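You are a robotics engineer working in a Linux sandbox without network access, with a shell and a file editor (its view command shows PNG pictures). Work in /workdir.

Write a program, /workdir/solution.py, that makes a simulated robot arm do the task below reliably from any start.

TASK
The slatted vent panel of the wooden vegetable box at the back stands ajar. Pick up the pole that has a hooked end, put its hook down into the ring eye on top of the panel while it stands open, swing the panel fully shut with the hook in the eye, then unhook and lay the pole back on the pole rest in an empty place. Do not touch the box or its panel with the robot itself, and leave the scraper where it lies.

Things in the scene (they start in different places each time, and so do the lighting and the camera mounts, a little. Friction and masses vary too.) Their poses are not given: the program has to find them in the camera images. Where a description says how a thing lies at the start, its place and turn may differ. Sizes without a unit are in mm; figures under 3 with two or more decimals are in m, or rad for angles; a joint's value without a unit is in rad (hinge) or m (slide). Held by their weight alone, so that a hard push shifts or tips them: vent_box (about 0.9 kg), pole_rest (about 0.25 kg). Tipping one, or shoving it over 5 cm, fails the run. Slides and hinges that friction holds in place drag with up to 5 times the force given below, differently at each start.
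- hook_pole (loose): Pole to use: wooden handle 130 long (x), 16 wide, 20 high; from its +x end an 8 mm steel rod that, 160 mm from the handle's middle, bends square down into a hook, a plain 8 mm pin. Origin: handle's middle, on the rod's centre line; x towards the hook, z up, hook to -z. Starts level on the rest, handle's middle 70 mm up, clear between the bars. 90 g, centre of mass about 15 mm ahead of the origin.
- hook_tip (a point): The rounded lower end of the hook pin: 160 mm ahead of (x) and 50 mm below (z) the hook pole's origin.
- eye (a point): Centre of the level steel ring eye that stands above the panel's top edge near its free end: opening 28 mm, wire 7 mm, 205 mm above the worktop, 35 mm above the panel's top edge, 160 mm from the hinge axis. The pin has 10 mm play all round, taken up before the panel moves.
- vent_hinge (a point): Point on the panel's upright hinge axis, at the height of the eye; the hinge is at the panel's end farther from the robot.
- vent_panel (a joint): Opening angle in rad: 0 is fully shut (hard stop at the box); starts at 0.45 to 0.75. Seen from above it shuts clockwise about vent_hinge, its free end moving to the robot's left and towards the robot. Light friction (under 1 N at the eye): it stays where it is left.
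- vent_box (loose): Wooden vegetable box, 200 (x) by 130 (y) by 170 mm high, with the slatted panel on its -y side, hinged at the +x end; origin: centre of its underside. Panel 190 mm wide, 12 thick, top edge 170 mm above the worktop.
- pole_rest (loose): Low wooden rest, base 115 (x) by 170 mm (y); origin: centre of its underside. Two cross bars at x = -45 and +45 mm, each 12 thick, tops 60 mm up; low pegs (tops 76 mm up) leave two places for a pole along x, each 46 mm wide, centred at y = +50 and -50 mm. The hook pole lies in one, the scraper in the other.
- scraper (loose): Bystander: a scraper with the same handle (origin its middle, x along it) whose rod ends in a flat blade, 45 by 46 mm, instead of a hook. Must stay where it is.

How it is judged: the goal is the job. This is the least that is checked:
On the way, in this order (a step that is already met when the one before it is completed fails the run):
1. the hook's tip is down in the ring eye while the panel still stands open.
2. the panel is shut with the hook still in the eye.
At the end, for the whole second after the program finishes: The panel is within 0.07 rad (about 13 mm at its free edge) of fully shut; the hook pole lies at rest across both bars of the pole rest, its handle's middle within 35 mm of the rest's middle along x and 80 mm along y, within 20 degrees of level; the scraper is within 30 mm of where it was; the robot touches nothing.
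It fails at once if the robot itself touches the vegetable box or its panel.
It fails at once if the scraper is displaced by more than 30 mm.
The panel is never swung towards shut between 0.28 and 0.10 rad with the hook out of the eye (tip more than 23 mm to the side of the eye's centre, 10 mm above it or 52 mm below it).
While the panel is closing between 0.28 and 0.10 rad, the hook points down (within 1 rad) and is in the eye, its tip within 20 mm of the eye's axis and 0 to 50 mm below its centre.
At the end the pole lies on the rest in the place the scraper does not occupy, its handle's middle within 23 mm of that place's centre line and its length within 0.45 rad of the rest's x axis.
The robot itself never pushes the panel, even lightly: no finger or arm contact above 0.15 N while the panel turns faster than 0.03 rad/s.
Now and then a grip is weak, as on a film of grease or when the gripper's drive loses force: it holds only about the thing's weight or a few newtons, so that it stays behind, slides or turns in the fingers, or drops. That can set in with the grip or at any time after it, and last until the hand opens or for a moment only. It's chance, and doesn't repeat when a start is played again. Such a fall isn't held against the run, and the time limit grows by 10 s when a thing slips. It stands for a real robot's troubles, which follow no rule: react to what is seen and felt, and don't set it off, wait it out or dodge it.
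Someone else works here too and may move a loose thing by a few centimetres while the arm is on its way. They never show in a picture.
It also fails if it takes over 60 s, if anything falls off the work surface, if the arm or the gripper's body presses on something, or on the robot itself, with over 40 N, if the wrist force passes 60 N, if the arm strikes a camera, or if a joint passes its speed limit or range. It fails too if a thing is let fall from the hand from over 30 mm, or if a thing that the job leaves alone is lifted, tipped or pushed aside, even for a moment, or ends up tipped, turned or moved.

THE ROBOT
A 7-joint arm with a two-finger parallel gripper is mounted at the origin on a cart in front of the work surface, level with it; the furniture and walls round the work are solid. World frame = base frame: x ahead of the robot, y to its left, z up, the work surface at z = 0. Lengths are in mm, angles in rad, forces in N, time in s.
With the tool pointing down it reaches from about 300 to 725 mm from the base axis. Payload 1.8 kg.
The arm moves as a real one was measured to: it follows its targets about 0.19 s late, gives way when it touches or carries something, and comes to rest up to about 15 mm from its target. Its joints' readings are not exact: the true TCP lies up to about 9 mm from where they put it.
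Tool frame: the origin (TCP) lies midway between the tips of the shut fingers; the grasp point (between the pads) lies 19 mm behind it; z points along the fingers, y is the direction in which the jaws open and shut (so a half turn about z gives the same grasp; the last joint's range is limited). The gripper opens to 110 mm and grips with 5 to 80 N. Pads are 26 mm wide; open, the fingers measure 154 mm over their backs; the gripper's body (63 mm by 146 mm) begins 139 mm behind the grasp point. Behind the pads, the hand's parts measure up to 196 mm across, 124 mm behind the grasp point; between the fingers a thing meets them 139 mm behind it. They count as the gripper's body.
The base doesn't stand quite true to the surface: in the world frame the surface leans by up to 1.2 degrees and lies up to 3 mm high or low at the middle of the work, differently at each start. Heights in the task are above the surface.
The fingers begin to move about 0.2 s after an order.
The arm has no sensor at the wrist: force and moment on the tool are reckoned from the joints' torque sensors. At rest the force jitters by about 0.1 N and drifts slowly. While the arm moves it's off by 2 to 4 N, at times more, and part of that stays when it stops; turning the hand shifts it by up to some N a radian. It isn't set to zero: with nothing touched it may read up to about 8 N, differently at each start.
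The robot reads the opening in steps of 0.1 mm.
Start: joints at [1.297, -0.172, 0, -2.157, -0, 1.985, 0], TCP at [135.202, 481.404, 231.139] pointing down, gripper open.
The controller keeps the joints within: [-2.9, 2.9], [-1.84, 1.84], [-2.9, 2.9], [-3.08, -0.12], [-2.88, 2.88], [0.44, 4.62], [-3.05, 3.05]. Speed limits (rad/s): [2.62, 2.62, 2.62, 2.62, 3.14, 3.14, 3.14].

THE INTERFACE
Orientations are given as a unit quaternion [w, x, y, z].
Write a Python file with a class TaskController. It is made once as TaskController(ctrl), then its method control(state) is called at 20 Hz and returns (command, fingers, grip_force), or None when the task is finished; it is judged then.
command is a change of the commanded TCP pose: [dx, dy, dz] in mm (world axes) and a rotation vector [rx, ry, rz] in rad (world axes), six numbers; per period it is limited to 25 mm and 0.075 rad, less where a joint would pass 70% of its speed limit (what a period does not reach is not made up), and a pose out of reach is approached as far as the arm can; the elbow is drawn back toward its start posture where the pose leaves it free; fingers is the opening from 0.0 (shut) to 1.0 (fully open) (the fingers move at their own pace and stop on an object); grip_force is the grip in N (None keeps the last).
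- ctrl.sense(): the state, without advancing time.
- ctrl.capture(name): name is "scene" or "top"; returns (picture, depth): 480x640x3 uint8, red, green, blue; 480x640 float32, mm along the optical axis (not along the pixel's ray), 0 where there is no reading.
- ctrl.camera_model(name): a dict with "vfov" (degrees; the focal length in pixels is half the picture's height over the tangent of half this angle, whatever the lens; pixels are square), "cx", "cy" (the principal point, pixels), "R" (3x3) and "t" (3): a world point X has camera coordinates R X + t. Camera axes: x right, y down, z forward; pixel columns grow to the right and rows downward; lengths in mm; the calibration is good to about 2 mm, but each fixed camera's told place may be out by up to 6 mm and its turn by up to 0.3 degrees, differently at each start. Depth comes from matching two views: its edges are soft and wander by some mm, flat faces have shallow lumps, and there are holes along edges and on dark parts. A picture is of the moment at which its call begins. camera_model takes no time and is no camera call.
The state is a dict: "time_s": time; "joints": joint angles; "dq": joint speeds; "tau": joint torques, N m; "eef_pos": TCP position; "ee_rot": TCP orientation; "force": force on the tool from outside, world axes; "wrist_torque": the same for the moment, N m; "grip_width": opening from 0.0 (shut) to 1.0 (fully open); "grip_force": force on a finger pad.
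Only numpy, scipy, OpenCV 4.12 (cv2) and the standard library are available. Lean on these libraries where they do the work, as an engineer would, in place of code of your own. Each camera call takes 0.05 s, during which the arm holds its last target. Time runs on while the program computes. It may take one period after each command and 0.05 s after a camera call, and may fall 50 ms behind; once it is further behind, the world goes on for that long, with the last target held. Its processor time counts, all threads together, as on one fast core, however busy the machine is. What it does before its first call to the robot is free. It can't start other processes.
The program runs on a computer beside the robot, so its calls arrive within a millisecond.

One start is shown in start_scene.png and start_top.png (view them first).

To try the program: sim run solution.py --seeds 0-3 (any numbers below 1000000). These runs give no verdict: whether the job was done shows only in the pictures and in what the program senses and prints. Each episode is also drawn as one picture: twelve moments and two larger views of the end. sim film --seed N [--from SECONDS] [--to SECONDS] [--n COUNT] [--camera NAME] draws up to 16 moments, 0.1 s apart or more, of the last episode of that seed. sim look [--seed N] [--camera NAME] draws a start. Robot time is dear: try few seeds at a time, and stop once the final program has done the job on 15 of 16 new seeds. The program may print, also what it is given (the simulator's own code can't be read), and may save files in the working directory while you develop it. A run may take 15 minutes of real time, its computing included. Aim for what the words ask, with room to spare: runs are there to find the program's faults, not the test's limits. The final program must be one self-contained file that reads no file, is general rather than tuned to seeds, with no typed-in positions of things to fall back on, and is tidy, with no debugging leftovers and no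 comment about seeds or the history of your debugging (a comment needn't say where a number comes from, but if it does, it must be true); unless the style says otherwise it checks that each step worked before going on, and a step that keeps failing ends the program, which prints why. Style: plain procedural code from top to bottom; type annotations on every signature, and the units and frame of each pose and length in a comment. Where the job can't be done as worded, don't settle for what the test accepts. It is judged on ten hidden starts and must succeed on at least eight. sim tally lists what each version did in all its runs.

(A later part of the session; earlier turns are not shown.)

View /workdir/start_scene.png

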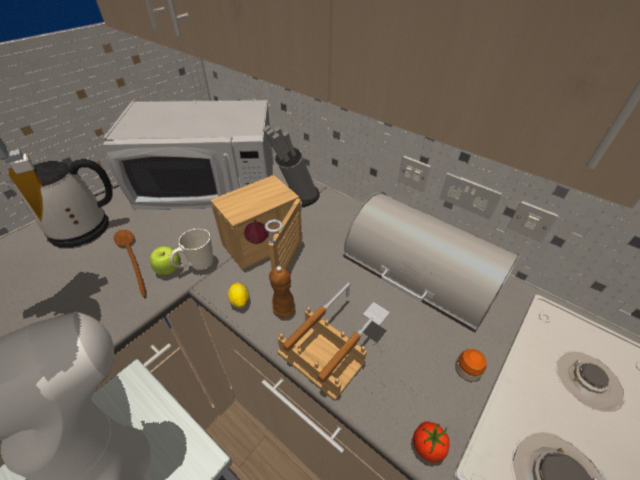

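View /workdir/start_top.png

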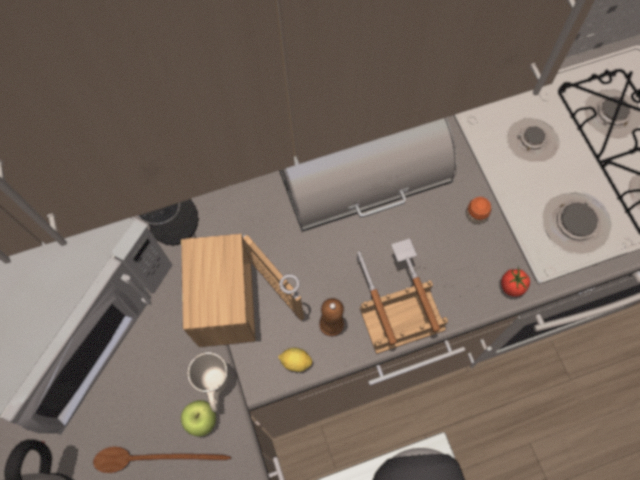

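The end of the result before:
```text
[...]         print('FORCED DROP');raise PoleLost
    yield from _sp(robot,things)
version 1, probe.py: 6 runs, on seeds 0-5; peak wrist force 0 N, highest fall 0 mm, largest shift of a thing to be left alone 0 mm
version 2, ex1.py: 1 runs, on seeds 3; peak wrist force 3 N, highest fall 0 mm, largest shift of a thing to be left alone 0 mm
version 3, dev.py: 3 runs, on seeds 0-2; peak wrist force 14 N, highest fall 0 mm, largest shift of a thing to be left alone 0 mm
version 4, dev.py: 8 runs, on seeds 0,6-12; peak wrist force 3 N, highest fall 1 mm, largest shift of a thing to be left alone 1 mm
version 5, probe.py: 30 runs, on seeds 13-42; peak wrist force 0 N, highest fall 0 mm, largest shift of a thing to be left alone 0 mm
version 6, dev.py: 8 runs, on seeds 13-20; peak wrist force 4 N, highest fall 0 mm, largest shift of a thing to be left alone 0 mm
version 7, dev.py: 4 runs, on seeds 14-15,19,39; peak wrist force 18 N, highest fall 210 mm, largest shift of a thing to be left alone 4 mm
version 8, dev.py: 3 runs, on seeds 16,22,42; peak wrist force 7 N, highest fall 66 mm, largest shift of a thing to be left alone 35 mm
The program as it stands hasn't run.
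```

```bash
cd /workdir && sed -n 278,470p solution.py
```

```bash
cd /workdir && sed -n 470,662p solution.py; cat show.py t9.py t10.py t11.py; ls data | head -100
```

```text
    weights = np.minimum(strengths / 0.2, 1) * (strengths > 0.06) * (np.abs(misses) < reach)
    slopes = [((project(view, apply(place @ pose(nudge[:3], nudge[3:]), points)) - pixels) * normals)
              .sum(axis=1) / 1e-3 for nudge in 1e-3 * np.eye(6)]
    keep = shown[:, len(offsets) // 2]
    return np.column_stack(slopes + [colours != STEEL])[keep], misses[keep], weights[keep]


def depth_equations(model: Model, place: Array, cloud: Array) -> tuple[Array, Array, Array]:
    """The same for drawing the solids' faces to world points (mm); 4 mm count as one pixel."""
    points = apply(np.linalg.inv(place), cloud)
    gaps, normals = np.full(len(points), np.inf), np.zeros_like(points)
    for solid in model.solids:
        faces = ConvexHull(solid).equations
        heights = points @ faces[:, :3].T + faces[:, 3]
        nearer = heights.max(axis=1) < gaps
        gaps[nearer], normals[nearer] = heights.max(axis=1)[nearer], faces[heights.argmax(axis=1)[nearer], :3]
    near = (np.abs(gaps) < 15) & (points[:, 2] > model.cut + 10)
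    slopes = np.c_[normals, np.cross(points, normals), np.zeros(len(points))]
    return slopes[near] / 4, gaps[near] / 4, np.full(near.sum(), 150 / max(near.sum(), 150))


def fit(view: View, model: Model, guess: Array, doubt: Vector) -> tuple[Array, float]:
    """Refine a pose, and say what share of the model's unhidden outline was found.

    `doubt` is how far `guess` may be out along (mm) and about (rad) the model's own axes.
    """
    inside = ndimage.binary_erosion(view.colours[..., model.colour] > 0, iterations=2)
    cloud = view.cloud[inside] if model.solids else np.zeros((0, 3))
    cloud = cloud[np.linalg.norm(cloud - guess[:3, 3], axis=1) < 220]
    cloud = cloud[::len(cloud) // 2000 + 1]
    scale, state, place = np.r_[doubt, 0.3], np.zeros(7), guess
    for reach in (6, 4, 3, 2, 2):
        edges = edge_equations(view, model, place, reach)
        slopes, misses, trust = map(np.concatenate, zip(edges, depth_equations(model, place, cloud)))
        misses -= slopes[:, 6] * state[6] * scale[6]
        slopes, weights = slopes * scale, trust
        for _ in range(5):
            change = np.linalg.solve(slopes.T * weights @ slopes + np.eye(7), slopes.T * weights @ misses - state)
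            left = misses - slopes @ change
            weights = trust / (1 + (4 * left / reach) ** 2)
        state += change
        place = guess @ pose(*np.split((state * scale)[:6], 2))
    found = (edges[2] > 0) & (np.abs(left[:len(edges[2])]) < 1)
    return place, found.sum() / max(len(found), 20)


# ---------------------------------------------------------------------------- finding things

@dataclass
class Things:
    """Where things were last seen."""
    worktop: Array
    box: Array
    eye: Array
    opening: float      # of the panel, rad
    rest: Array
    place: Array        # pose of the pole when it lies in its place, rest frame
    pole: Array         # with z upwards even if the pole lies on its side
    side: int = 0       # which way its hook points, as in `pole_model`


def track(view: View, model: Model, last: Array, reach: float) -> tuple[Array, float]:
    """Like `fit`, for a thing that may have been slid by up to `reach` mm and turned a little."""
    marks = np.arange(-reach, reach + 0.1, 3.0)
    slides = np.tile(np.eye(4), (len(marks) ** 2, 1, 1))
    slides[:, :2, 3] = list(product(marks, marks))
    trials = [last @ slides @ pose(turn=(0, 0, turn)) for turn in np.linspace(-0.18, 0.18, 7)]
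    return fit(view, model, best_match(view, model, np.vstack(trials)), (5, 5, 0.5, 0, 0, 0.05))


def find_worktop(view: View) -> Array:
    """Pose of the worktop: a frame on its surface, at the robot's base, with z up from it."""
    points = view.cloud[::3, ::3].reshape(-1, 3)
    points = points[(np.abs(points[:, 2]) < 30) & (np.abs(np.hypot(*points[:, :2].T) - 550) < 200)]
    terms = np.c_[points[:, :2], np.ones(len(points))]
    on_plane = np.ones(len(points), bool)
    for band in (15, 10, 6, 5, 5):
        plane = np.linalg.lstsq(terms[on_plane], points[on_plane, 2], rcond=None)[0]
        on_plane = np.abs(terms @ plane - points[:, 2]) < band
    return pose((0, 0, plane[2]), (plane[1], -plane[0], 0))


def find_box(view: View, worktop: Array) -> Array:
    """Rough pose of the vegetable box, found as the largest wooden face at the height of its top."""
    cloud = apply(np.linalg.inv(worktop), view.cloud)
    level = (view.colours[..., WOOD] > 0) & (np.abs(cloud[..., 2] - BOX_HEIGHT) < 10)
    faces, count = ndimage.label(ndimage.binary_opening(ndimage.binary_closing(level), np.ones((9, 9))))
    if not count:
        raise JobFailed("cannot find the vegetable box")
    top = level & (faces == 1 + np.bincount(faces.ravel())[1:].argmax())
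    middle, sides, degrees = cv2.minAreaRect(cloud[top][:, :2].astype(np.float32))
    angle = np.radians((degrees + (180 if sides[0] < sides[1] else 90)) % 180 - 90)
    return track(view, BARE_BOX, worktop @ pose((*middle, 0), (0, 0, angle)), 24)[0]


def eye_at(box: Array, opening: float) -> Array:
    """Pose of the eye at a panel opening (rad); its y axis points the way the panel shuts."""
    return box @ pose(HINGE, (0, 0, opening)) @ pose((-EYE_ARM, 0, 0))


def find_panel(view: View, box: Array) -> tuple[Array, Array, float]:
    """From a rough pose of the box: its exact pose, the eye's pose and the panel's opening, rad."""
    arc = np.array([eye_at(np.eye(4), opening) for opening in np.arange(-0.1, 1.0, 0.012)])
    trials = np.vstack([arc @ pose((outward, 0, 0)) for outward in range(-6, 7, 2)])
    eye = best_match(view, RING, box @ trials)
    for _ in range(2):
        box, box_seen = fit(view, box_model(heading(relative(box, eye))), box, (5, 5, 1, 0, 0, 0.05))
        eye, eye_seen = fit(view, RING, best_match(view, RING, box @ trials), (3, 3, 0, 0, 0, 0))
    if min(box_seen, eye_seen) < 0.5:
        raise JobFailed("cannot make out the vegetable box and its ring eye")
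    arm = HINGE - relative(box, eye)[:3, 3]
    return box, eye, float(np.arctan2(arm[1], arm[0]))


def find_handles(view: View, worktop: Array) -> list[Array]:
    """Poses of the tool handles within reach, with y level and x away from the robot.

    A handle is looked for wherever points of its colour form a slender streak.
    """
    points = view.cloud[ndimage.binary_erosion(view.colours[..., HANDLE] > 0)]
    points = points[(np.abs(points[:, 2] - 100) < 115) & (np.hypot(*points[:, :2].T) < 700)]
    handles = []
    for seed in points[::20]:
        near = points[np.linalg.norm(points - seed, axis=1) < 50]
        known = any((np.abs(apply(np.linalg.inv(handle), seed)) < (80, 20, 30)).all() for handle in handles)
        if known or len(near) < 50:
            continue
        variances, axes = np.linalg.eigh(np.cov(near.T))
        thickness, width, length = np.sqrt(np.abs(variances))
        if thickness > 5 or length < max(2 * width, 21):
            continue
        x, y, z = worktop[:3, :3].T @ axes[:, 2] * np.sign(axes[0, 2])
        guess = worktop @ pose(turn=(0, 0, np.arctan2(y, x))) @ pose(turn=(0, -np.arcsin(z), 0))
        guess[:3, 3] = away_from_camera(view, near.mean(axis=0), 7)
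        trials = [guess @ pose((slide, 0, 0)) for slide in range(-51, 52, 3)]
        handle = best_match(view, BARE_HANDLE, trials)
        for _ in range(2):
            handle, seen = fit(view, BARE_HANDLE, handle, (8, 5, 5, 0, 0.1, 0.1))
        if seen > 0.6:
            handles.append(handle)
    return handles


def blade_points(view: View, handle: Array) -> int:
    """How many depth readings lie where a scraper with this handle would have its blade."""
    x, y, z = apply(np.linalg.inv(handle), view.cloud[::2, ::2]).reshape(-1, 3).T
    return int(np.sum((np.abs(x - 135) < 25) & (np.abs(np.abs(y) - 15) < 7) & (np.abs(z) < 12)))


def laid_level(worktop: Array, place: Array, height: float) -> Array:
    """A pose made level and put `height` mm above the worktop."""
    local = relative(worktop, place)
    return worktop @ pose((*local[:2, 3], height), (0, 0, heading(local)))


def survey(view: View) -> Things:
    """Find everything in a picture with the arm out of the way and both tools on the rest."""
    worktop = find_worktop(view)
    handles = [laid_level(worktop, handle, POLE_REST_HEIGHT) for handle in find_handles(view, worktop)
               if abs(relative(worktop, handle)[2, 3] - POLE_REST_HEIGHT) < 15]
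    if len(handles) != 2:
        raise JobFailed(f"expected two handles on the rest but saw {len(handles)}")
    pole, scraper = sorted(handles, key=lambda handle: blade_points(view, handle))
    rest, seen = track(view, REST, laid_level(worktop, stepped(pole, difference(scraper, pole) / 2), 0), 24)
    if seen < 0.5:
        raise JobFailed("cannot find the pole rest")
    place = pose((0, -np.sign(relative(rest, scraper)[1, 3]) * PLACE_Y, POLE_REST_HEIGHT))
    return Things(worktop, *find_panel(view, find_box(view, worktop)), rest, place, pole)


def track_panel(view: View, things: Things) -> None:
    """Follow the box, in case it has been moved, and its panel."""
    box = track(view, box_model(things.opening), things.box, MOVED)[0]
    things.box, things.eye, things.opening = find_panel(view, box)


def track_rest(view: View, things: Things) -> None:
    """Follow the rest, and the pole if it lies on it, in case they have been moved."""
    rest, seen = track(view, REST, laid_level(things.worktop, things.rest, 0), MOVED)
    if seen < 0.4:
        raise JobFailed("lost sight of the pole rest")
    if lies_in_place(things):
        things.pole = rest @ relative(things.rest, things.pole)
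    things.rest = rest


def track_pole(view: View, things: Things) -> bool:
    """Follow the lying pole, in case it has been moved, and say whether it was found."""
    pole, seen = track(view, BARE_HANDLE, things.pole, MOVED - 6)
    if seen > 0.4:
        things.pole = pole
    return seen > 0.4
```

```text


def find_pole(view: View, things: Things) -> None:
    """Find the pole wherever it has fallen, and which way its hook points."""
    scraper = things.rest @ pose(things.place[:3, 3] * (1, -1, 1))
    ends = [handle @ pose(turn=(0, 0, turn)) for handle in find_handles(view, things.worktop)
            if np.linalg.norm(relative(scraper, handle)[1:3, 3]) > 14 for turn in (0, np.pi)]
    fits = [(*fit(view, pole_model(side), end, (3, 2, 2, 0, 0.03, 0.03)), side)
            for end in ends for side in (0, -1, 1)]
    # A hook that points down lies in the rod's shade, so the other sides must show clearly better.
    pole, seen, side = max(fits, key=lambda found: found[1] - 0.04 * abs(found[2]), default=(None, 0, 0))
    print("   found", [(round(float(f[1]), 2), f[2]) for f in fits], pole is not None and np.round(difference(pole, things.worktop), 2))
    if seen < 0.5:
        raise JobFailed("cannot find the fallen pole")
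    things.pole, things.side = pole, side


def lies_in_place(things: Things) -> bool:
    """Whether the pole, as last seen, lies across both bars of the rest in its place."""
    miss = relative(things.rest @ things.place, things.pole)
    return bool((np.abs(miss[:3, 3]) < (24, 18, 8)).all() and miss[0, 0] > np.cos(0.3))


# ---------------------------------------------------------------------------- the arm

PERIOD = 0.05                               # s
STEP_LIMITS = (24.0, 0.07)                  # mm and rad in one period
FAST, SLOW, CREEP = 300.0, 70.0, 35.0       # mm/s
TURN_SPEED = 0.9                            # rad/s
GRIP = 60.0                                 # N
OPEN = 38.0                                 # finger opening for taking and leaving the handle, mm
LAST_REGRIP = 27.0                          # s: later on, gripping afresh would overrun the time allowed
DOWN = pose(turn=(np.pi, 0, 0))             # turns a frame with z up into a tool frame pointing down

Steps = Generator[Array, None, Any]         # yields one arm command per period


class PoleLost(Exception):
    """The pole is neither between the fingers nor where it was expected to lie."""


@dataclass
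class Robot:
    """The robot's state and orders. `aims`, `due` and `target` are TCP poses by the joint readings."""
    ctrl: Any
    state: dict[str, Any]
    aims: list[Array]                       # the last three poses along the planned path
    due: Array                              # where the lagging arm should be by now
    target: Array                           # the pose commanded so far
    trim: Array = field(default_factory=lambda: np.zeros(6))    # summed tracking error, mm and rad
    offset: Array = field(default_factory=lambda: np.zeros(3))  # TCP as seen minus TCP as read, mm
    sightings: int = 0                      # how often the offset has been measured
    opening: float = OPEN                   # ordered finger opening, mm
    held: Array | None = None               # pose of the held pole, tool frame


def read_tcp(state: dict[str, Any]) -> Array:
    """Pose of the TCP by the joint readings."""
    return pose(state["eef_pos"], Rotation.from_quat(np.roll(state["ee_rot"], -1)).as_rotvec())


def hand(robot: Robot) -> Array:
    """Pose of the TCP as the camera would see it."""
    return pose(robot.offset) @ read_tcp(robot.state)


def finger_gap(robot: Robot) -> float:
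    """The fingers' measured opening, mm."""
    return robot.state["grip_width"] * MAX_OPENING


def servo(robot: Robot, aim: Array) -> Steps:
    """Spend one period steering for `aim` (by the joint readings), making up for friction and sag."""
    robot.aims = robot.aims[1:] + [aim]
    travel = 0.31 * difference(robot.aims[0], robot.due)
    robot.due = stepped(robot.due, travel)
    error = difference(robot.due, read_tcp(robot.state))
    # Running late along the path is harmless, and summing it up would end in an overshoot.
    late = travel[:3] * (travel[:3] @ error[:3]) / (travel[:3] @ travel[:3] + 0.5)
    robot.trim += 0.15 * (error - np.r_[late, 0, 0, 0])
    step = difference(stepped(aim, robot.trim + 0.5 * error), robot.target)
    step /= max(1, *(np.linalg.norm(step.reshape(2, 3), axis=1) / STEP_LIMITS))
    robot.target = stepped(robot.target, step)
    yield step
    if np.linalg.norm(robot.state["force"]) > 30:
        raise JobFailed("the arm has run into something")
    if robot.held is not None and finger_gap(robot) < 6:
        raise PoleLost


def move(robot: Robot, waypoints: Sequence[Array], speed: float, tolerance: float,
         touch: float = np.inf) -> Steps:
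    """Take the TCP smoothly through poses at `speed` mm/s and let it settle to `tolerance` mm.

    Stops early where something pushes up on the tool with `touch` N.
    """
    start = robot.aims[-1]
    path = np.array([np.zeros(6)] + [difference(pose(-robot.offset) @ goal, start) for goal in waypoints])
    legs = np.linalg.norm(np.diff(path, axis=0).reshape(-1, 2, 3), axis=2) / (speed, TURN_SPEED)
    times = np.r_[0, np.cumsum(legs.max(axis=1) + 1e-6)]
    window = 7 if speed > 2 * SLOW else 3
    ticks = PERIOD * np.arange(2 - window, times[-1] / PERIOD + window)
    samples = np.transpose([np.interp(ticks, times, column) for column in path.T])
    for _ in range(2):
        samples = ndimage.uniform_filter1d(samples, window, axis=0, mode="nearest")
    goal, lifts = stepped(start, path[-1]), [robot.state["force"][2]]
    for count, aim in enumerate([stepped(start, sample) for sample in samples] + [goal] * 20):
        yield from servo(robot, aim)
        lifts.append(robot.state["force"][2])
        tcp = read_tcp(robot.state)
        if lifts[-1] > np.median(lifts) + touch:
            print("   touch", np.round(difference(goal, tcp)[:3], 1))
            robot.aims, robot.due = [tcp] * 3, tcp
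            yield from servo(robot, tcp)
            return
        shift, turn = np.linalg.norm(difference(goal, tcp).reshape(2, 3), axis=1)
        if count > len(samples) + 2 and shift + 80 * turn < tolerance:
            return


def move_pole(robot: Robot, waypoints: Sequence[Array], speed: float, tolerance: float,
              touch: float = np.inf) -> Steps:
    """Like `move`, for poses of the held pole."""
    yield from move(robot, [goal @ np.linalg.inv(robot.held) for goal in waypoints], speed, tolerance, touch)


def set_fingers(robot: Robot, opening: float) -> Steps:
    """Let go of the pole, order an opening (mm) and wait until it is reached or the fingers grip."""
    robot.held, robot.opening = None, opening
    for _ in range(16):
        yield np.zeros(6)
        if abs(finger_gap(robot) - opening) < 3 or (not opening and robot.state["grip_force"] > 0.9 * GRIP):
            return


def look(robot: Robot) -> View:
    """Take a picture, and the robot's state at that moment."""
    robot.state = robot.ctrl.sense()
    return make_view(*robot.ctrl.capture("scene"), robot.ctrl.camera_model("scene"))


def look_at_hand(robot: Robot) -> View:
    """Take a picture and, if the fingers show in it, renew the offset of the joint readings."""
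    view = look(robot)
    fingers, seen = fit(view, finger_model(finger_gap(robot)), hand(robot), (6, 6, 6, 0.005, 0.005, 0.005))
    if seen > 0.5:
        # Depth is lumpy, so along the line of sight the sightings are averaged.
        robot.sightings += 1
        sight = away_from_camera(view, fingers[:3, 3], 1) - fingers[:3, 3]
        change = fingers[:3, 3] - hand(robot)[:3, 3]
        robot.offset += change - sight * (sight @ change) * (1 - 1 / min(robot.sightings, 3))
    else:
        print("   no fingers", seen)
    return view


def between_pads(held: Array) -> Array:
    """The nearest pose of the pole (tool frame) that flat pads allow: centred, and only pitched."""
    return pose(held[:3, 3] * (1, 0, 1), (0, np.arctan2(-held[2, 0], held[0, 0]), 0)) @ DOWN


def check_grip(robot: Robot, view: View, side: int) -> Steps:
    """Measure anew how the pole (hook to `side`) sits in the fingers.

    Returns whether to go on with this grip: it has held, or it will do and time is too short for another.
    """
    model, doubt = pole_model(side), (4, 1, 4, 0.01, 0.04, 0.01)
    expected = between_pads(robot.held)
    pole, seen = fit(view, model, hand(robot) @ expected, doubt)
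    if seen < 0.7:
        pads, seat = hand(robot) @ pose((0, 0, -GRASP_DEPTH)), pose((0, 0, GRASP_DEPTH)) @ expected
        slides = np.array([pose((x, 0, z)) for x in range(-30, 31, 3) for z in range(-9, 31, 3)])
        trials = np.vstack([pads @ slides @ pose(turn=(0, pitch, 0)) @ seat
                            for pitch in np.linspace(-0.75, 0.75, 51)])
        other, other_seen = fit(view, model, best_match(view, model, trials), doubt)
        if other_seen > seen + 0.1:
            pole, seen = other, other_seen
    if seen < 0.3:
        for _ in range(5):                  # a pole that has just fallen lets the fingers close by now
            yield from servo(robot, robot.aims[-1])
        raise JobFailed("cannot make out the pole in the fingers")
    slip = difference(relative(hand(robot), pole), robot.held)
    robot.held = relative(hand(robot), pole)
    print("   grip", np.round(slip[:3], 1), np.round(slip[3:], 2), round(seen, 2), round(robot.state["grip_force"]), np.round(robot.held[:3, 3], 1))
    firm = (np.linalg.norm(slip[:3]) < 10 and np.linalg.norm(slip[3:]) < 0.08
            and robot.state["grip_force"] > 0.7 * GRIP)
    usable = robot.held[2, 3] < -8 and abs(robot.held[2, 0]) < 0.25
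    if not firm:
        print("The grip is weak or the pole has slipped.")
    return usable and (firm or robot.state["time_s"] > LAST_REGRIP)


# ---------------------------------------------------------------------------- the job
import sys,pickle
from solution import *
from u import cm
from arm import plot
np.set_printoptions(precision=1,suppress=True,linewidth=200)
def load(n):
    log,shots=pickle.load(open(f'data/r{n}.pkl','rb'))
    return log,[(st,pic,make_view(pic,d.astype(np.float32),m)) for st,n,pic,d,m in shots]
def draw(im,v,model,T,z,o,col=(0,255,0)):
    P,n,K=outline(v,model,T)
    for p in (project(v,apply(T,P))+.5-o)*z: cv2.circle(im,(int(p[0]),int(p[1])),1,col,-1)
def trace(log,name):
    t=np.array([l[0]['time_s'] for l in log]);T=[read_tcp(l[0]) for l in log]
    e=np.array([difference(a,l[2]) for a,l in zip(T,log)]);h=np.array([145,0,31.]);eh=np.array([apply(a,h)-apply(l[2],h) for a,l in zip(T,log)])
    p=np.array([a[:3,3] for a in T]);F=np.array([l[0]['force'] for l in log])
    plot([('pos',t,list((p-[400,0,150]).T)),('tcp err',t,list(np.clip(e[:,:3],-10,10).T)),('hook err',t,list(np.clip(eh,-10,10).T)),('rot',t,list(e[:,3:].T)),('force',t,list((F-F[0]).T)),('grip',t,[np.array([l[0]['grip_force'] for l in log]),np.array([l[0]['grip_width']*110 for l in log])])],name)
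if __name__=='__main__':
    log,S=load(sys.argv[1]);rows=[]
    for i in map(int,sys.argv[2].split(',')):
        st,pic,v=S[i];T=read_tcp(st);o=np.maximum(project(v,apply(T,np.array([30,0,-30.]))).astype(int)-[75,55],0);sl=np.s_[o[1]:o[1]+120,o[0]:o[0]+150]
        ims=[cv2.resize(a[sl],None,fx=3,fy=3,interpolation=0) for a in (pic[...,::-1],cm(v.colours[...,1],-.5,.5),cm(v.colours[...,2],-.5,.5),cm(v.colours[...,0],-.5,.5))]
        m=finger_model(st['grip_width']*110);F,q=fit(v,m,T,(6,6,6,.005,.005,.005));draw(ims[0],v,m,F,3,o);print(i,st['time_s'],F[:3,3]-T[:3,3],q);rows.append(np.hstack(ims))
    cv2.imwrite('a.png',np.vstack(rows));trace(log,'b.png')
from show import *
import glob,time
def p6(T): return np.r_[T[:3,3],np.degrees(Rotation.from_matrix(T[:3,:3]).as_rotvec())]
V=[(f,make_view(*pickle.load(open(f,'rb')))) for f in sorted(glob.glob('data/s*.pkl'))]+[(f,load(f[6:-4])[1][0][2]) for f in sorted(glob.glob('data/r*.pkl'))]
for f,v in V:
    t0=time.time()
    try: t=survey(v)
    except JobFailed as e: print(f,e);continue
    t0=time.time()-t0;H=find_handles(v,t.worktop);p=t.pole.copy();track_pole(v,t)
    print(f[5:-4],'%.2f'%t0,'%.2f'%t.opening,p6(relative(t.rest,p))[[0,1,2,5]],p6(relative(t.rest,t.pole))[[0,1,2,5]],[(blade_points(v,laid_level(t.worktop,h,70)),round(relative(t.worktop,h)[2,3])) for h in H],lies_in_place(t))
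from show import *
import solution
def run(g):
    try:
        while True: next(g)
    except StopIteration as e: return e.value
def replay(n,times):
    log,S=load(n);t=survey(S[0][2]);T=read_tcp(S[0][0]);r=Robot(None,S[0][0],[T]*3,T,T);ims=[]
    g=np.array([(l[0]['time_s'],l[0]['grip_force'],l[0]['grip_width']*110) for l in log]);print('dips',g[(g[:,1]<50)&(g[:,2]<20)&(g[:,2]>8)].round(1).tolist())
    for i,(st,pic,v) in enumerate(S):
        if st['time_s']<2: continue
        r.state=st;solution.look=lambda robot:v;look_at_hand(r);gr=st['grip_force']>1 and st['grip_width']>.06
        if gr:
            if r.held is None: r.held=pose((-15,0,-25),(np.pi,0,0))
            print(n,round(st['time_s'],1),end='');run(check_grip(r,v,0))
        else: r.held=None
        if any(abs(st['time_s']-x)<.06 for x in times):
            if not gr: find_pole(v,t)
            P=hand(r)@r.held if gr else t.pole
            o=project(v,apply(P,np.array([40,0,0.]))).astype(int)-[75,55];sl=np.s_[o[1]:o[1]+110,o[0]:o[0]+150];z=4
            im=cv2.resize(pic[sl][...,::-1],None,fx=z,fy=z,interpolation=2);raw=im.copy();draw(im,v,pole_model(0 if gr else t.side),P,z,o)
            ims.append(np.hstack([raw,im,cv2.resize(cm(v.colours[...,3],-.6,.4)[sl],None,fx=z,fy=z,interpolation=0)]))
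    return ims
if __name__=='__main__':
    ims=[]
    for a in sys.argv[1:]:
        n,p=a.split(':');ims+=replay(n,[float(x) for x in p.split(',') if x])
    cv2.imwrite('a.png',np.vstack(ims))
from show import *
import solution,glob
def run(g):
    try:
        while True: next(g)
    except StopIteration as e: return e.value
solution.print=lambda *a:None
f0=solution.fit;Q=[]
def f(v,m,g,d):
    r=f0(v,m,g,d);Q.append((m.colour,r[1]));return r
solution.fit=f
for fn in sorted(glob.glob('data/r*.pkl')):
    log,S=load(fn[6:-4]);T=read_tcp(S[0][0]);r=Robot(None,S[0][0],[T]*3,T,T);a=[];b=[];o=[]
    for st,pic,v in S:
        if st['time_s']<2 or (st['eef_pos'][2]<30): continue
        r.state=st;solution.look=lambda robot:v;look_at_hand(r);a.append(Q[-1][1]);o.append(r.offset.copy())
        if st['grip_force']>15 and 12<st['grip_width']*110<15:
            if r.held is None: r.held=pose((-15,0,-25),(np.pi,0,0))
            run(check_grip(r,v,0));b.append(Q[-1][1])
        else: r.held=None
    print(fn[6:-4],'fingers first %.2f min %.2f mean %.2f'%(a[0],min(a),np.mean(a)),np.std(o,0),'pole min %.2f mean %.2f'%(min(b or [1]),np.mean(b or [1])))
armp.npy
ex1.pkl
p0.pkl
p1.pkl
p2.pkl
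p3.npy
p3.pkl
p4.pkl
r38896.pkl
r39392.pkl
r39460.pkl
r39472.pkl
r39725.pkl
r39874.pkl
r39876.pkl
r39906.pkl
r40266.pkl
r40385.pkl
r40386.pkl
r40438.pkl
r40658.pkl
r40684.pkl
r40718.pkl
r41081.pkl
r41121.pkl
r41144.pkl
r41199.pkl
r41226.pkl
r41239.pkl
s38423.pkl
s38512.pkl
s39044.pkl
s39363.pkl
s39392.pkl
s39681.pkl
s39814.pkl
s39874.pkl
s39906.pkl
s40162.pkl
s40266.pkl
s40385.pkl
s40386.pkl
s40438.pkl
s40512.pkl
s40568.pkl
s40756.pkl
s40837.pkl
s41097.pkl
s41099.pkl
s41121.pkl
s41199.pkl
s41226.pkl
s41239.pkl
s41253.pkl
s41297.pkl
s41357.pkl
s41415.pkl
s41848.pkl
s42181.pkl
```

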